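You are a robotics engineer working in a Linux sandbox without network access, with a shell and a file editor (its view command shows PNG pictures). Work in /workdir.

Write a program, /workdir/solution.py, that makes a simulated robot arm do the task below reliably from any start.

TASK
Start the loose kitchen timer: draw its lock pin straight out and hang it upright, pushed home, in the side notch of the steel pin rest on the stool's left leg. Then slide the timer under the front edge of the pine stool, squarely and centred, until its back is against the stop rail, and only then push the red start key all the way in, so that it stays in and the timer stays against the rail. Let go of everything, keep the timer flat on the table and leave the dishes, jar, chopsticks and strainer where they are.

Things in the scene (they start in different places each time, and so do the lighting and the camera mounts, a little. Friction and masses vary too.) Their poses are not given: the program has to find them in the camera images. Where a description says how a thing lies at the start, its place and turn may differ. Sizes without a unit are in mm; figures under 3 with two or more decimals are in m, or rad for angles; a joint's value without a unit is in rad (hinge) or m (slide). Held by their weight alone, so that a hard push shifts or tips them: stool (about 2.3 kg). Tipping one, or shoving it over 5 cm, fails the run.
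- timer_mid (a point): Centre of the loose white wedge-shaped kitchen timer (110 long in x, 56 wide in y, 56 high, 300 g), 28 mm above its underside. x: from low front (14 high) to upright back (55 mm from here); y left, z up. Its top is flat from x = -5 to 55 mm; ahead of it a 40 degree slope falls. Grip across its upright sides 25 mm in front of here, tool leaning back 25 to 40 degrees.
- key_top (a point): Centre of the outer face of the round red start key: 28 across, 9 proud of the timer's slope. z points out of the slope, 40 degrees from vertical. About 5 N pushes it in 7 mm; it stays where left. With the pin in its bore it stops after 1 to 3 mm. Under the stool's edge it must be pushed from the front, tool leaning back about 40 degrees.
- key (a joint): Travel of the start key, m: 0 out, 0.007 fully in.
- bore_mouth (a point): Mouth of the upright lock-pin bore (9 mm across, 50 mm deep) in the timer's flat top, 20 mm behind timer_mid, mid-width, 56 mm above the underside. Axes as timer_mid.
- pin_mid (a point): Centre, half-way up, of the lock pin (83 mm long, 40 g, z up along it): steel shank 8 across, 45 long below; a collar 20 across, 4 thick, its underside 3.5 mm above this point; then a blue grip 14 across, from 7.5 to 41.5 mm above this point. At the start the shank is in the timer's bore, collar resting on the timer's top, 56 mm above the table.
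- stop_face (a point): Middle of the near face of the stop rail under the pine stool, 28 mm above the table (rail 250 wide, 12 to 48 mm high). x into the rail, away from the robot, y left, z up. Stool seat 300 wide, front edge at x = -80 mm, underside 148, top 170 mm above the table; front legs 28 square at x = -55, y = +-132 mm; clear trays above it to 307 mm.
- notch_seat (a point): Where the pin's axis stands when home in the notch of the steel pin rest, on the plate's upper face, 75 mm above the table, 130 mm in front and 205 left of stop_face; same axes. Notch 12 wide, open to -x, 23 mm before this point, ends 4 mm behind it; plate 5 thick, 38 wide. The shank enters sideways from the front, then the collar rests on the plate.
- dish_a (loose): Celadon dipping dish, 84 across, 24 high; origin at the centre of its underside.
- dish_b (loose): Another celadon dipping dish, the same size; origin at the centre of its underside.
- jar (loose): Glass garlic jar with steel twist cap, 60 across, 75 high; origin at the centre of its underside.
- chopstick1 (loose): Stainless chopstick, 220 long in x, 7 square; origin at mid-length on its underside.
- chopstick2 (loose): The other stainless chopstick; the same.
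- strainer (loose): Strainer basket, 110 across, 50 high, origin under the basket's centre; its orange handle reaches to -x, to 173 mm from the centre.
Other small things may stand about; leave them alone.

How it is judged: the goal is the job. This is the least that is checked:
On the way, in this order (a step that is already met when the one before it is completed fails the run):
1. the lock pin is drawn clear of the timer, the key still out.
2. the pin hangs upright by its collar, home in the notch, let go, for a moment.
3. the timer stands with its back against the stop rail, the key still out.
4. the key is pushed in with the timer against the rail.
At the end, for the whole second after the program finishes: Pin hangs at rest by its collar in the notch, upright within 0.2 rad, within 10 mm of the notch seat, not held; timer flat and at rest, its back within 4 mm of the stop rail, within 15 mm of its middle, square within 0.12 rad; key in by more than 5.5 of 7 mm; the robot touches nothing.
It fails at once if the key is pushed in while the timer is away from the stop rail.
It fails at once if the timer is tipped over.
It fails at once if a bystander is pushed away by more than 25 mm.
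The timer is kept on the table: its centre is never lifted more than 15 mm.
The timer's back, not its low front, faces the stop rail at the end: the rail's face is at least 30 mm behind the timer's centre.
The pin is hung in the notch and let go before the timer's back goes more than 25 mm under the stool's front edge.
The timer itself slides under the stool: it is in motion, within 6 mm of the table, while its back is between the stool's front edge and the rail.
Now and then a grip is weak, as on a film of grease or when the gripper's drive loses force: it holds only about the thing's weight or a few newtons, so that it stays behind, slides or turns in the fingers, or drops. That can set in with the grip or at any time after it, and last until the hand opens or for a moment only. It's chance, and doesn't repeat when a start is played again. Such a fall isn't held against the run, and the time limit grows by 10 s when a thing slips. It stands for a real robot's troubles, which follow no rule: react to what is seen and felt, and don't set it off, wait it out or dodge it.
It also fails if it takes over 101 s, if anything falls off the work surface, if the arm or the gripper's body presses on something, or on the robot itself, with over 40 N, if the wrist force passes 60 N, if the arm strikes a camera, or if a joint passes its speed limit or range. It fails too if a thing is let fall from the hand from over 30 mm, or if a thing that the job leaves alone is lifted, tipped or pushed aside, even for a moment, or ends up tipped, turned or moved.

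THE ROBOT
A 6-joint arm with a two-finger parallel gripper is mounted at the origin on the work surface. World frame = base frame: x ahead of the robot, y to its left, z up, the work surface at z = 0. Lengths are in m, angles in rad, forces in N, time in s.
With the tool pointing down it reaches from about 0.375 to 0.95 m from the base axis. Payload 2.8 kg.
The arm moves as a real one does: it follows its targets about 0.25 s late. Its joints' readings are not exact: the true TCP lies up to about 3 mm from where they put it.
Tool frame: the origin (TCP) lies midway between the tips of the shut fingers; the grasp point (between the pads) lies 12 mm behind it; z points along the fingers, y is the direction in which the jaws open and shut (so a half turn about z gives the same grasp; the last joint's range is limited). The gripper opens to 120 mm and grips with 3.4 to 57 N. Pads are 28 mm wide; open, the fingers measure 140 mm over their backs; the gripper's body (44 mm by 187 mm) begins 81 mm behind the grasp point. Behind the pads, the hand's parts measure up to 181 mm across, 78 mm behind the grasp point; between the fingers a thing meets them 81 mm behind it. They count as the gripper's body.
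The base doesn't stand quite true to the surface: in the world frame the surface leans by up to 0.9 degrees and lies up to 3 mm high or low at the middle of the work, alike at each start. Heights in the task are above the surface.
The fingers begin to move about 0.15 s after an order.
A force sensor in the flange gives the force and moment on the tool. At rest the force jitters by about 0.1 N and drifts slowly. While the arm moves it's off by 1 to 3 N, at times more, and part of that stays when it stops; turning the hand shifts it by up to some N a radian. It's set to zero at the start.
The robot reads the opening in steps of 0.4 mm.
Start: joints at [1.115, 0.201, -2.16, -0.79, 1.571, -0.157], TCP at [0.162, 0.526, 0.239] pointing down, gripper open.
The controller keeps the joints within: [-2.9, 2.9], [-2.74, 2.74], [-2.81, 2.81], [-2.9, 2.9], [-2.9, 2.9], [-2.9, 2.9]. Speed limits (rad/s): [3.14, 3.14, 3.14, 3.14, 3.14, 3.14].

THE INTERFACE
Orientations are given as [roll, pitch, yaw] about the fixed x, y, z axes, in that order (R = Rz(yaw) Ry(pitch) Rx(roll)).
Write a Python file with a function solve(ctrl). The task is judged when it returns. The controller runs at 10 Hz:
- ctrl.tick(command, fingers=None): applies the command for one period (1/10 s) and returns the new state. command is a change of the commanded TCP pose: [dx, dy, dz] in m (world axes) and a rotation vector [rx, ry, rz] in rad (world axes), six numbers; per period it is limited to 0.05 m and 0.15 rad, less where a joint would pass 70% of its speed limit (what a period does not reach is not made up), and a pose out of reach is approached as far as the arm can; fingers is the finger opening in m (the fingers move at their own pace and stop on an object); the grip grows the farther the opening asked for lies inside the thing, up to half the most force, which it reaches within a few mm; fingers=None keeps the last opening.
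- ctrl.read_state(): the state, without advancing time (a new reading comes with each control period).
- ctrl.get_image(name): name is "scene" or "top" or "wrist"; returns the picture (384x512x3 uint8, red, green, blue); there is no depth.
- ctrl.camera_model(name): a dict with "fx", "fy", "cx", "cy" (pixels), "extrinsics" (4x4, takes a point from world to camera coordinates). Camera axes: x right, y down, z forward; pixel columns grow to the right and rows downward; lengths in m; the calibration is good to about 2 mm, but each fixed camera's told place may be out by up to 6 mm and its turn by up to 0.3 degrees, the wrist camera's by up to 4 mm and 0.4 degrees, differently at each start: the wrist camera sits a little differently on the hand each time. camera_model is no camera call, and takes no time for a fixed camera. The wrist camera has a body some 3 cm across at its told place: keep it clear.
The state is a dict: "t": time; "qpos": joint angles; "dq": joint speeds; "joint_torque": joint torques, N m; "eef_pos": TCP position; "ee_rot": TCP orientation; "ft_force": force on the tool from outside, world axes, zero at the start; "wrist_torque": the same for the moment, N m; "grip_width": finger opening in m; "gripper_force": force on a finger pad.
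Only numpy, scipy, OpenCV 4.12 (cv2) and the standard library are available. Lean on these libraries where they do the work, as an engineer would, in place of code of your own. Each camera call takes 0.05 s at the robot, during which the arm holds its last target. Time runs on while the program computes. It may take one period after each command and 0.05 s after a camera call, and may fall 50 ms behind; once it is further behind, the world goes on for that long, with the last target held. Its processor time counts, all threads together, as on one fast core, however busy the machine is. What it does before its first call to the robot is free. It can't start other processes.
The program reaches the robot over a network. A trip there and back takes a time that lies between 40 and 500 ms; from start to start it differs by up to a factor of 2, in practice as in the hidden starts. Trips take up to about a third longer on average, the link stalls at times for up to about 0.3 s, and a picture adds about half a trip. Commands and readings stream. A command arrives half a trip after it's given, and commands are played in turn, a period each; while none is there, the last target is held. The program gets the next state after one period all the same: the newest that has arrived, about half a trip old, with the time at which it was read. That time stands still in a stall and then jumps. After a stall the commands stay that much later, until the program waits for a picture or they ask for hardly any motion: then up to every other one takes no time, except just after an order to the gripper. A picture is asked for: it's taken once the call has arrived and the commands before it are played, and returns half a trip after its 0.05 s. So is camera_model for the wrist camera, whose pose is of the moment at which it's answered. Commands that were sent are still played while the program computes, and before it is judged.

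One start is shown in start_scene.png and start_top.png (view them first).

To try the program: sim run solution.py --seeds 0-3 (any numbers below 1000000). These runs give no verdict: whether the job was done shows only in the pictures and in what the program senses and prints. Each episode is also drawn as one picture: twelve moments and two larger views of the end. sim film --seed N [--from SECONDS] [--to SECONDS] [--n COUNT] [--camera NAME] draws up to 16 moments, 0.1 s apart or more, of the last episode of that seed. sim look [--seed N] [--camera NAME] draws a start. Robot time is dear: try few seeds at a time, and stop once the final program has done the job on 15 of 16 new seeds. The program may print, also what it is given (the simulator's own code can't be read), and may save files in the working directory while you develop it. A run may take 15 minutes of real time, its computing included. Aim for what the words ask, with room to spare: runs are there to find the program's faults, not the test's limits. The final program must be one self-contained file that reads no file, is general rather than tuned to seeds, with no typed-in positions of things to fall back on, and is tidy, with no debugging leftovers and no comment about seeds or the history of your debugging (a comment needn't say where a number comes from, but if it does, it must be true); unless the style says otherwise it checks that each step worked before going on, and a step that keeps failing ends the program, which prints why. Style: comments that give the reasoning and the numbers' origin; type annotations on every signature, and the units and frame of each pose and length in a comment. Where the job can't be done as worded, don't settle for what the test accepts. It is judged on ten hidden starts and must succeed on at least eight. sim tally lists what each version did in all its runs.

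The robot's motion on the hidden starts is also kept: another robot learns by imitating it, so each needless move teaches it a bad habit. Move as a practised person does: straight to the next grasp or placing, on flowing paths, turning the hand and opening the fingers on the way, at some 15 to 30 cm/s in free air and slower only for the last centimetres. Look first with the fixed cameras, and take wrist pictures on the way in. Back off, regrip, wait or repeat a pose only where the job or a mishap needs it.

View /workdir/start_scene.png

View /workdir/start_top.png

```bash
cd /workdir; ls -la; sim --help; sim run --help; sim look --help; sim film --help; nproc; python3 -c "import cv2,scipy,numpy;print(cv2.__version__,scipy.__version__,numpy.__version__)"; python3 -c "import matplotlib"
```

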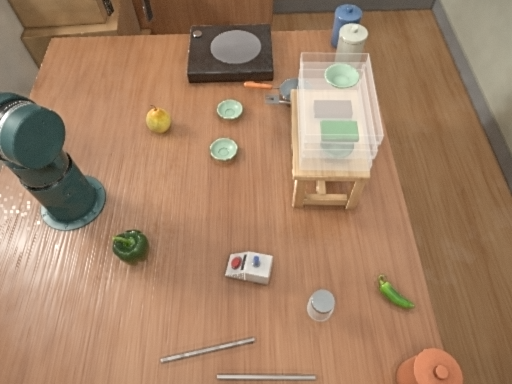

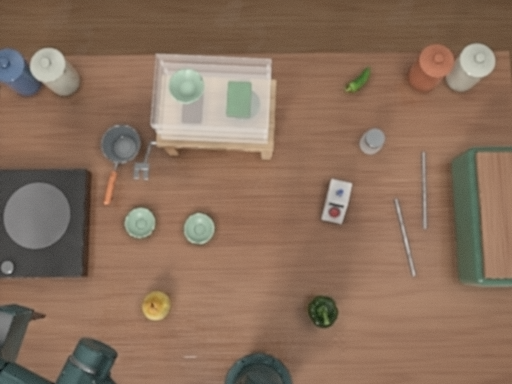

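```text
total 504
drwxr-xr-x  3 agent agent   4096 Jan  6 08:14 .
drwxr-xr-x 23 root  root    4096 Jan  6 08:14 ..
drwxr-xr-x  2 agent agent   4096 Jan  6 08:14 pics
-rw-r--r--  1 agent agent 252517 Jan  1  1970 start_scene.png
-rw-r--r--  1 agent agent 247911 Jan  1  1970 start_top.png
usage: sim [-h] {run,look,film,tally} ...

positional arguments:
  {run,look,film,tally}

options:
  -h, --help            show this help message and exit
usage: sim run [-h] [--seeds SEEDS] [--film] program

positional arguments:
  program

options:
  -h, --help     show this help message and exit
  --seeds SEEDS
  --film
usage: sim look [-h] [--seed SEED] [--camera CAMERA]

options:
  -h, --help       show this help message and exit
  --seed SEED
  --camera CAMERA
usage: sim film [-h] [--seed SEED] [--from START] [--to STOP] [--n N]
                [--camera CAMERA]

options:
  -h, --help       show this help message and exit
  --seed SEED
  --from START
  --to STOP
  --n N
  --camera CAMERA
4
4.12.0 1.16.1 2.3.5
Traceback (most recent call last):
  File "<string>", line 1, in <module>
    import matplotlib
ModuleNotFoundError: No module named 'matplotlib'
```

```bash
cd /workdir; mkdir -p d; cat > probe.py <<'E'
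import numpy as np, cv2, pickle, time, os
def solve(ctrl):
    s=ctrl.read_state(); print(s)
    out={}
    for n in ['scene','top','wrist']:
        out[n]=ctrl.get_image(n); out[n+'_m']=ctrl.camera_model(n); print(n,out[n+'_m'], ctrl.read_state()['t'])
    out['s']=ctrl.read_state()
    pickle.dump(out,open('d/p%d.pkl'%int(time.time()*1000%1e9),'wb'))
    print([a for a in dir(ctrl) if not a.startswith('_')])
E
time sim run probe.py --seeds 0-0; ls d pics; sim look --seed 1; sim look --seed 1 --camera wrist
```

```text
seed 0: ran (2.03 s)
  peaks (forces smoothed over 0.04 s; joint_speed as a share of its limit): {'wrist_N': 0.27, 'joint_speed': 0.0}
  printed:
    {'t': 0.0, 'qpos': array([ 1.11468244,  0.20095038, -2.16701157, -0.78567024,  1.57083878,
           -0.15741643]), 'dq': array([ 0.00129302, -0.00045846, -0.00452641, -0.00105234, -0.00305974,
           -0.00036452]), 'joint_torque': array([-5.09299697e-01, -4.11695309e+01,  1.53602687e+01, -3.81479059e+00,
           -4.65808885e-03,  3.80566892e-03]), 'eef_pos': array([0.15986463, 0.52163796, 0.2344302 ]), 'ee_rot': array([-3.13974855,  0.01134658,  1.27210909]), 'ft_force': array([0., 0., 0.]), 'wrist_torque': array([-4.12336059e-05, -5.80170008e-04,  3.50950871e-04]), 'gripper_force': 0.0, 'grip_width': 0.120184}
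    scene {'fx': 393.6588799717478, 'fy': 393.6588799717478, 'cx': 253.60639382443756, 'cy': 192.69876612304685, 'extrinsics': array([[ 0.99983853, -0.00469008, -0.01734682, -0.51209416],
           [-0.01287058, -0.8605748 , -0.50916143,  0.01057823],
           [-0.01254023,  0.50930248, -0.86049621,  1.16647502],
           [ 0.        ,  0.        ,  0.        ,  1.        ]])} 0.1583
    top {'fx': 526.3345843620717, 'fy': 526.3345843620717, 'cx': 263.20678679981853, 'cy': 193.09505664813605, 'extrinsics': array([[-0.00726873, -0.99995312,  0.00639762, -0.04313765],
           [-0.9921654 ,  0.00641387, -0.12476648,  0.53163258],
           [ 0.12471959, -0.00725439, -0.99216551,  1.39137149],
           [ 0.        ,  0.        ,  0.        ,  1.        ]])} 0.375
    wrist {'fx': 417.9974576449697, 'fy': 417.9974576449697, 'cx': 252.630872712417, 'cy': 198.05420184606555, 'extrinsics': array([[ 0.95545415, -0.29513175, -0.00215052,  0.02326969],
           [-0.28469869, -0.92355036,  0.25690736,  0.49365465],
           [-0.07780763, -0.24485095, -0.96643364,  0.54270525],
           [ 0.        ,  0.        ,  0.        ,  1.        ]])} 0.6833
    ['IKError', 'camera_model', 'get_image', 'read_state', 'tick']
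1 run
d:
p223319460.pkl

pics:
picture: /workdir/pics/look_1.png
picture: /workdir/pics/look_2.png

real	0m2.782s
user	0m0.012s
sys	0m0.012s
```

```bash
cd /workdir; cat > probe.py <<'E'
import numpy as np, cv2, pickle, time, os
def solve(ctrl):
    out={}
    for n in ['scene','top','wrist']:
        out[n]=ctrl.get_image(n); out[n+'_m']=ctrl.camera_model(n)
    out['s']=ctrl.read_state()
    k=len([f for f in os.listdir('d') if f.startswith('s')])
    pickle.dump(out,open('d/s%02d.pkl'%k,'wb')); print(k)
E
rm d/*; for i in 0 1 2 3 4 5 6 7 8 9 10 11; do sim run probe.py --seeds $i-$i | grep -v peaks | head -3 | tr '\n' ' '; echo; done; ls d pics
cat > v.py <<'E'
import pickle,cv2,numpy as np
D=[pickle.load(open('d/s%02d.pkl'%k,'rb')) for k in range(12)]
for n in ['top','scene']:
    im=np.vstack([np.hstack([D[r*3+c][n] for c in range(3)]) for r in range(4)])
    cv2.imwrite('pics/all_%s.png'%n,im[...,::-1])
for d in D:
    for n in ['top','scene']:
        E=d[n+'_m']['extrinsics']; print(n,np.round(-E[:3,:3].T@E[:3,3],3),round(d[n+'_m']['fx'],1),end=' ')
    from scipy.spatial.transform import Rotation as R
    T=np.eye(4);T[:3,:3]=R.from_euler('xyz',d['s']['ee_rot']).as_matrix();T[:3,3]=d['s']['eef_pos']
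    X=np.linalg.inv(T)@np.linalg.inv(d['wrist_m']['extrinsics']); print(np.round(X[:3,3],4),np.round(R.from_matrix(X[:3,:3]).as_euler('xyz',degrees=True),2),d['wrist_m']['fx'])
print(X)
cv2.imwrite('pics/w.png',D[0]['wrist'][...,::-1])
E
python3 v.py
```

```text
seed 0: ran (2.03 s)   printed:     0 
seed 1: ran (2.09 s)   printed:     1 
seed 2: ran (2.17 s)   printed:     2 
seed 3: ran (1.98 s)   printed:     3 
seed 4: ran (2.0 s)   printed:     4 
seed 5: ran (2.11 s)   printed:     5 
seed 6: ran (1.99 s)   printed:     6 
seed 7: ran (2.04 s)   printed:     7 
seed 8: ran (1.99 s)   printed:     8 
seed 9: ran (1.92 s)   printed:     9 
seed 10: ran (2.11 s)   printed:     10 
seed 11: ran (1.87 s)   printed:     11 
d:
s00.pkl
s01.pkl
s02.pkl
s03.pkl
s04.pkl
s05.pkl
s06.pkl
s07.pkl
s08.pkl
s09.pkl
s10.pkl
s11.pkl

pics:
look_1.png
look_2.png
top [ 0.354 -0.036  1.447] 526.3 scene [ 0.527 -0.587  1.   ] 393.7 [ 0.0691 -0.0214 -0.1639] [-1.425e+01 -2.000e-02  9.005e+01] 417.9974576449697
top [ 0.336 -0.026  1.468] 526.3 scene [ 0.529 -0.609  0.962] 393.7 [ 0.0691 -0.0214 -0.1639] [-1.425e+01 -2.000e-02  9.005e+01] 417.9974576449697
top [ 0.348 -0.009  1.473] 526.3 scene [ 0.546 -0.581  0.986] 393.7 [ 0.0691 -0.0214 -0.1639] [-1.425e+01 -2.000e-02  9.005e+01] 417.9974576449697
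top [ 0.361 -0.026  1.474] 526.3 scene [ 0.545 -0.597  0.987] 393.7 [ 0.0691 -0.0214 -0.1639] [-1.425e+01 -2.000e-02  9.005e+01] 417.9974576449697
top [ 0.338 -0.039  1.472] 526.3 scene [ 0.543 -0.572  0.987] 393.7 [ 0.0691 -0.0214 -0.1639] [-1.425e+01 -2.000e-02  9.005e+01] 417.9974576449697
top [ 0.346 -0.014  1.459] 526.3 scene [ 0.533 -0.6    0.986] 393.7 [ 0.0691 -0.0214 -0.1639] [-1.425e+01 -2.000e-02  9.005e+01] 417.9974576449697
top [ 0.373 -0.04   1.461] 526.3 scene [ 0.528 -0.593  0.993] 393.7 [ 0.0691 -0.0214 -0.1639] [-1.425e+01 -2.000e-02  9.005e+01] 417.9974576449697
top [ 0.333 -0.035  1.452] 526.3 scene [ 0.52  -0.605  0.961] 393.7 [ 0.069  -0.0214 -0.1639] [-1.425e+01 -2.000e-02  9.005e+01] 417.9974576449697
top [ 0.368 -0.017  1.464] 526.3 scene [ 0.559 -0.588  0.96 ] 393.7 [ 0.0691 -0.0214 -0.1639] [-1.425e+01 -2.000e-02  9.005e+01] 417.9974576449697
top [ 0.347 -0.026  1.473] 526.3 scene [ 0.534 -0.58   0.973] 393.7 [ 0.0691 -0.0214 -0.1639] [-1.425e+01 -2.000e-02  9.005e+01] 417.9974576449697
top [ 0.373 -0.035  1.478] 526.3 scene [ 0.53  -0.583  0.984] 393.7 [ 0.0691 -0.0214 -0.1639] [-1.425e+01 -2.000e-02  9.005e+01] 417.9974576449697
top [ 0.344 -0.034  1.479] 526.3 scene [ 0.521 -0.571  0.985] 393.7 [ 0.0691 -0.0214 -0.1639] [-1.425e+01 -2.000e-02  9.005e+01] 417.9974576449697
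[[-9.02956131e-04 -9.69226075e-01 -2.46170675e-01  6.90589599e-02]
 [ 9.99999532e-01 -7.89813808e-04 -5.58342588e-04 -2.14161281e-02]
 [ 3.46731197e-04 -2.46171064e-01  9.69226334e-01 -1.63919832e-01]
 [ 0.00000000e+00  0.00000000e+00  0.00000000e+00  1.00000000e+00]]
```

View /workdir/pics/all_top.png

View /workdir/pics/all_scene.png

View /workdir/pics/w.png

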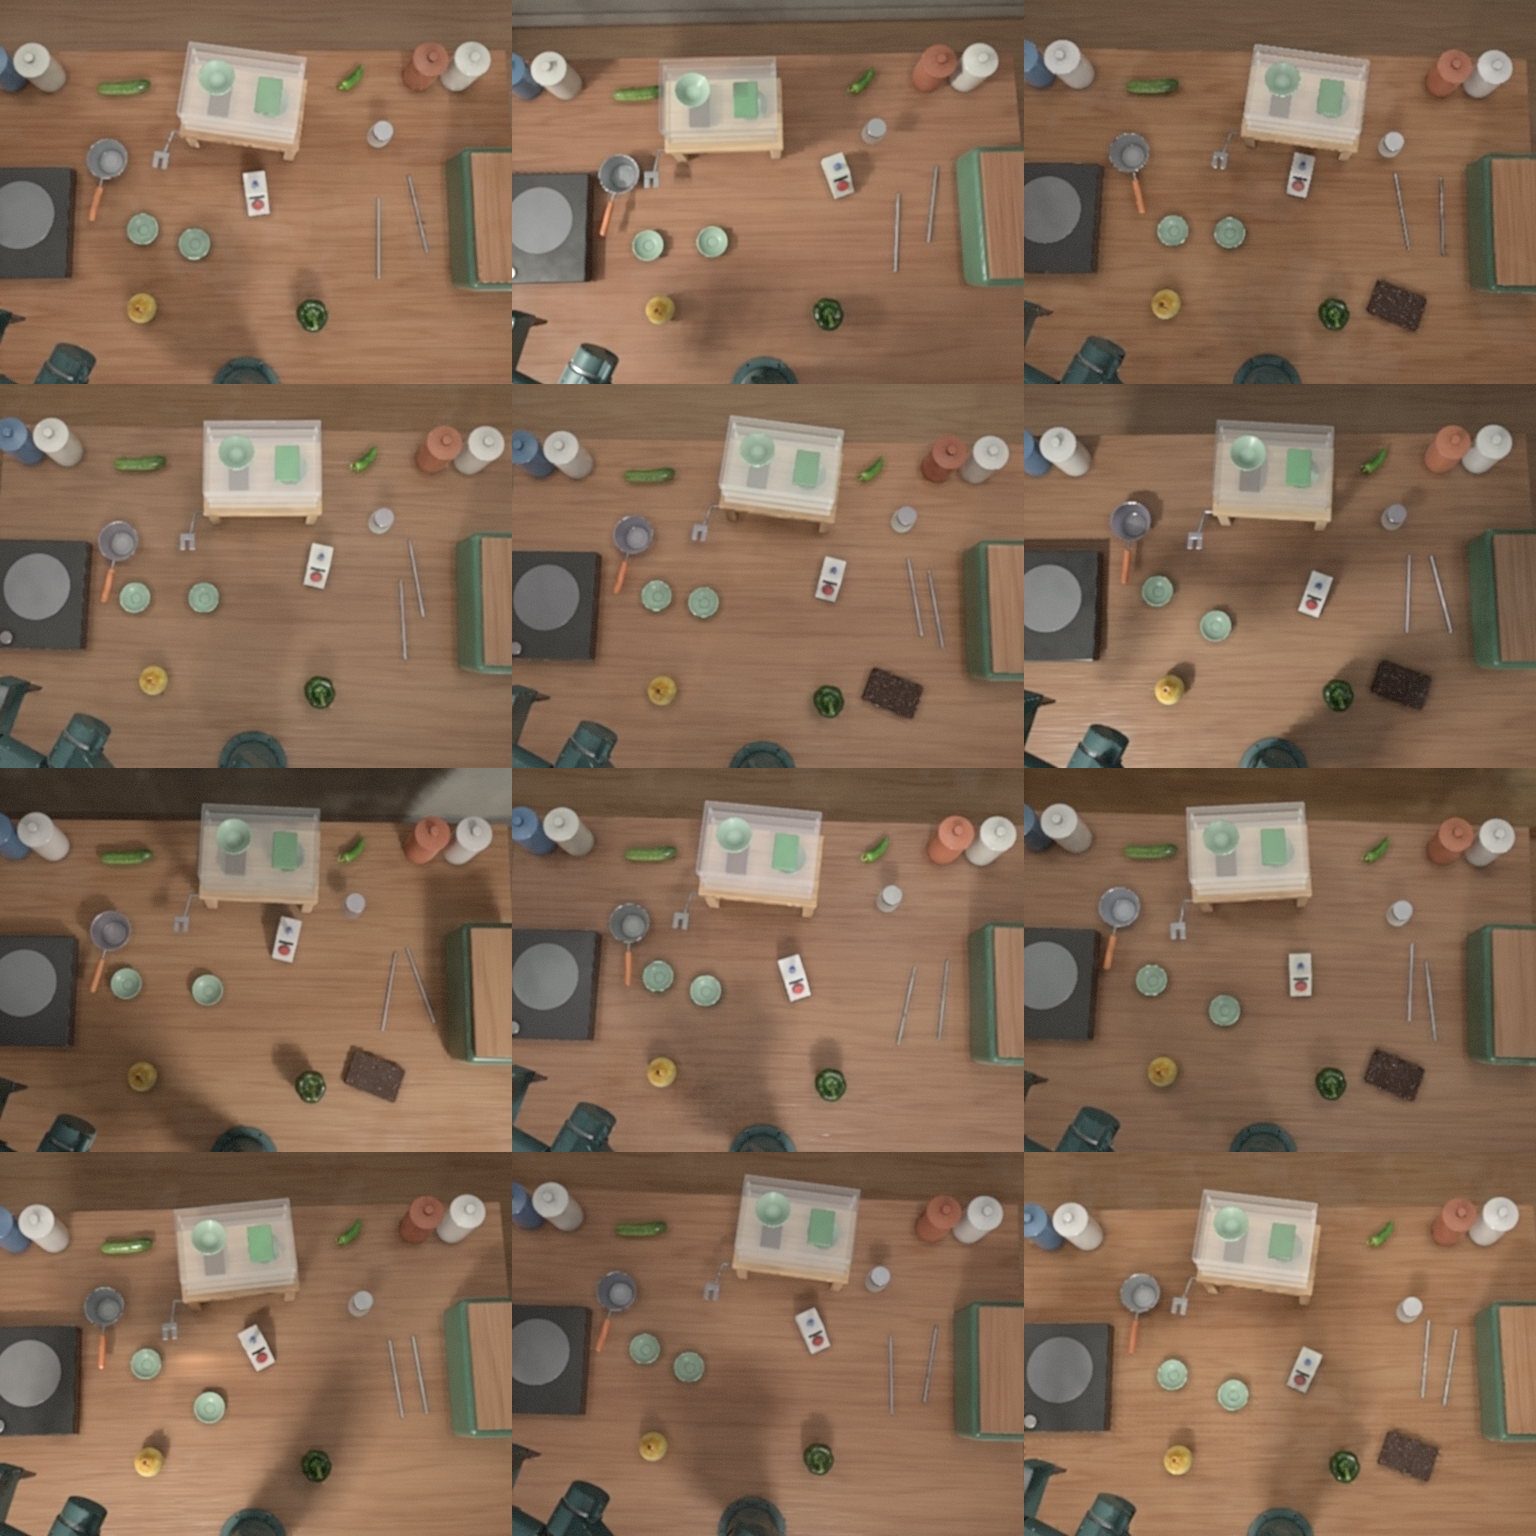

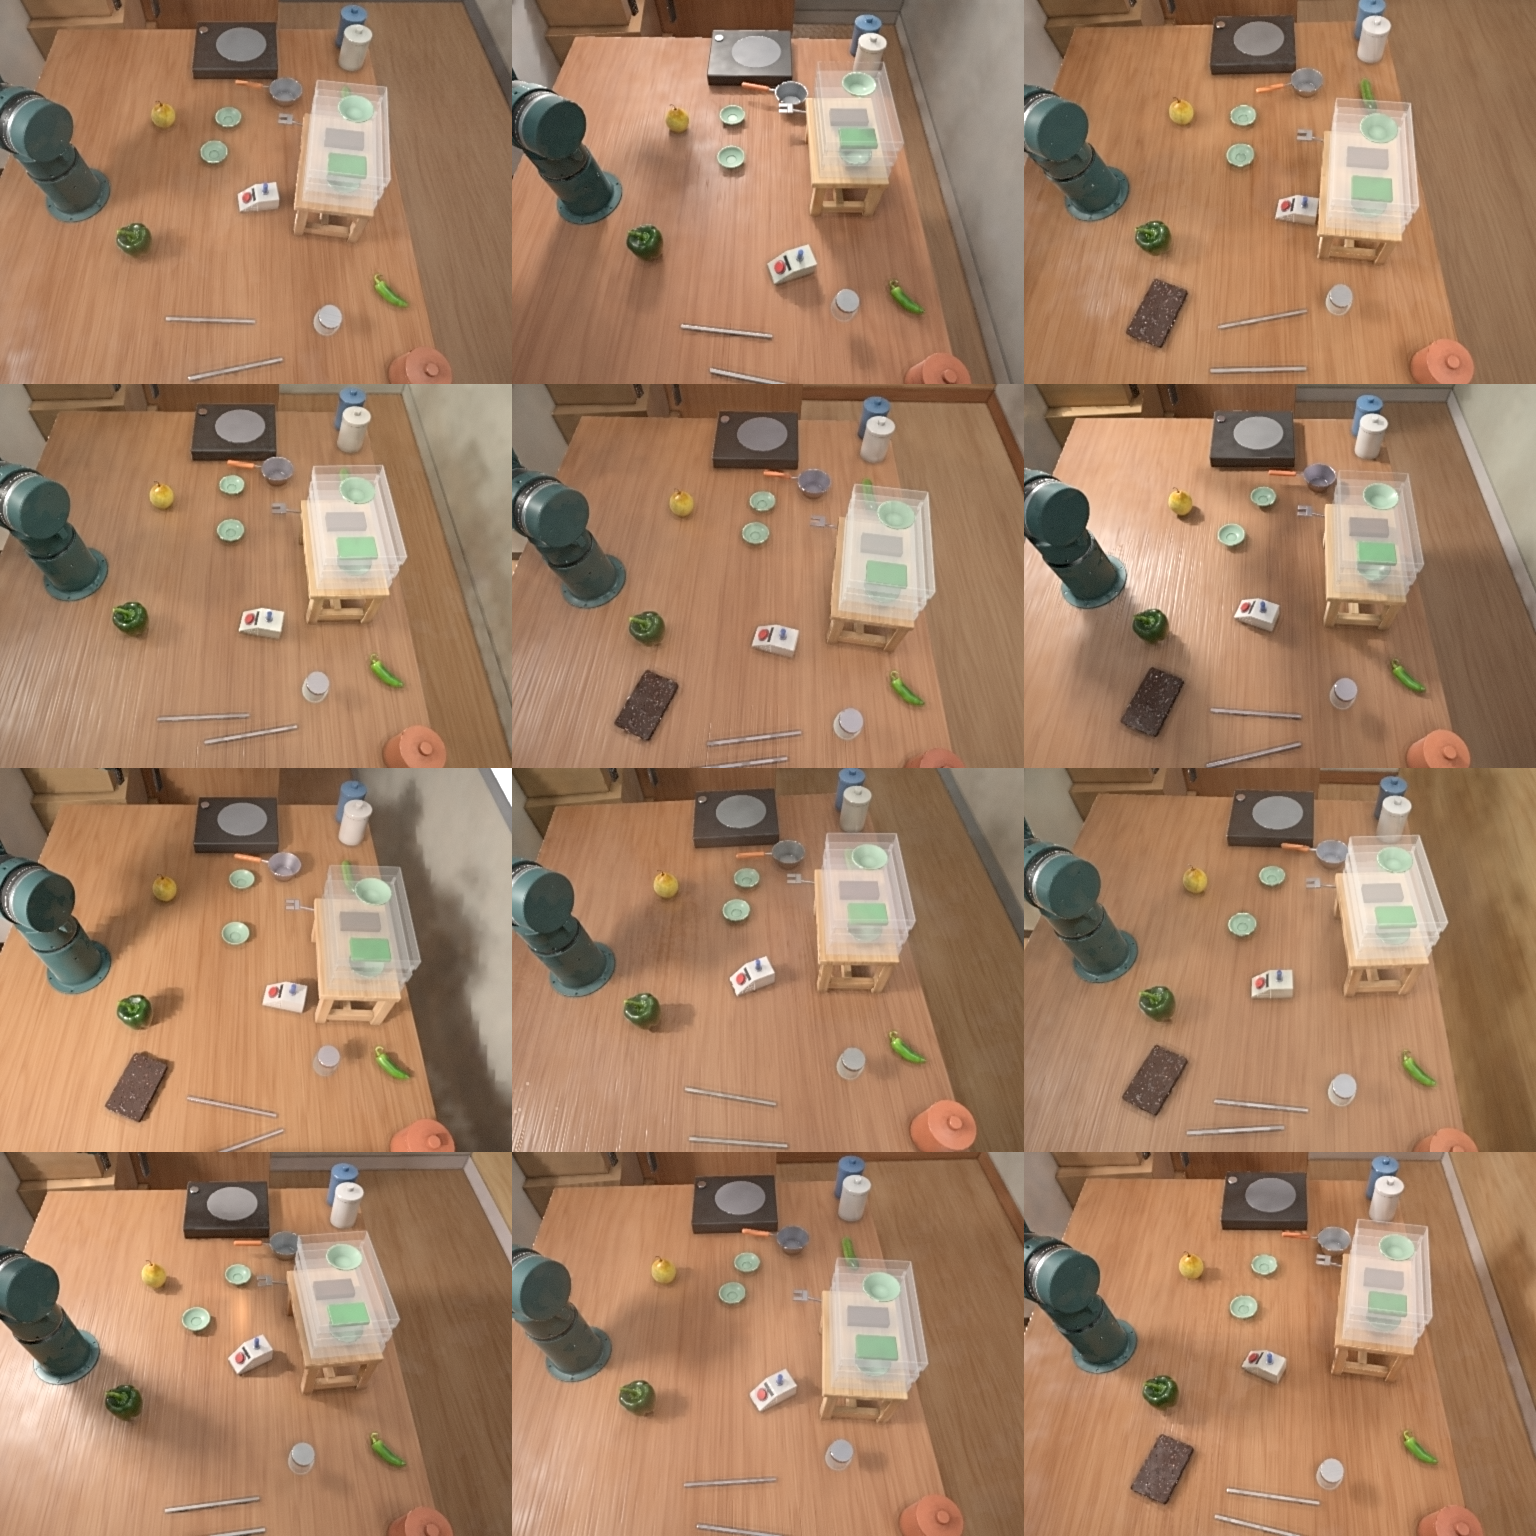

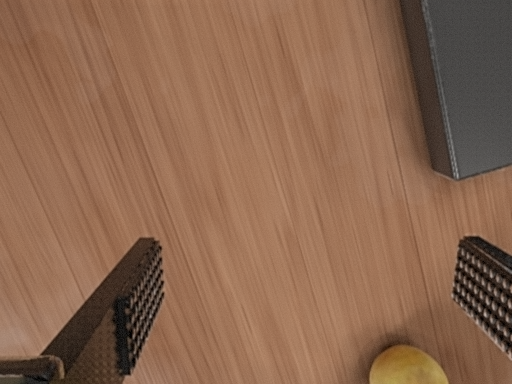

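```bash
cd /workdir; cat > v.py <<'E'
import pickle,cv2,numpy as np
D=[pickle.load(open('d/s%02d.pkl'%k,'rb')) for k in range(12)]
im=np.vstack([np.hstack([cv2.resize(D[k]['top'][30:230,120:370],None,fx=3,fy=3,interpolation=cv2.INTER_CUBIC) for k in ks]) for ks in [(0,2),(6,9)]])
cv2.imwrite('pics/a.png',im[...,::-1])
im=np.vstack([np.hstack([cv2.resize(D[k]['scene'][70:290,190:440],None,fx=3,fy=3,interpolation=cv2.INTER_CUBIC) for k in ks]) for ks in [(0,2),(6,9)]])
cv2.imwrite('pics/b.png',im[...,::-1])
E
python3 v.py
```

View /workdir/pics/a.png

View /workdir/pics/b.png

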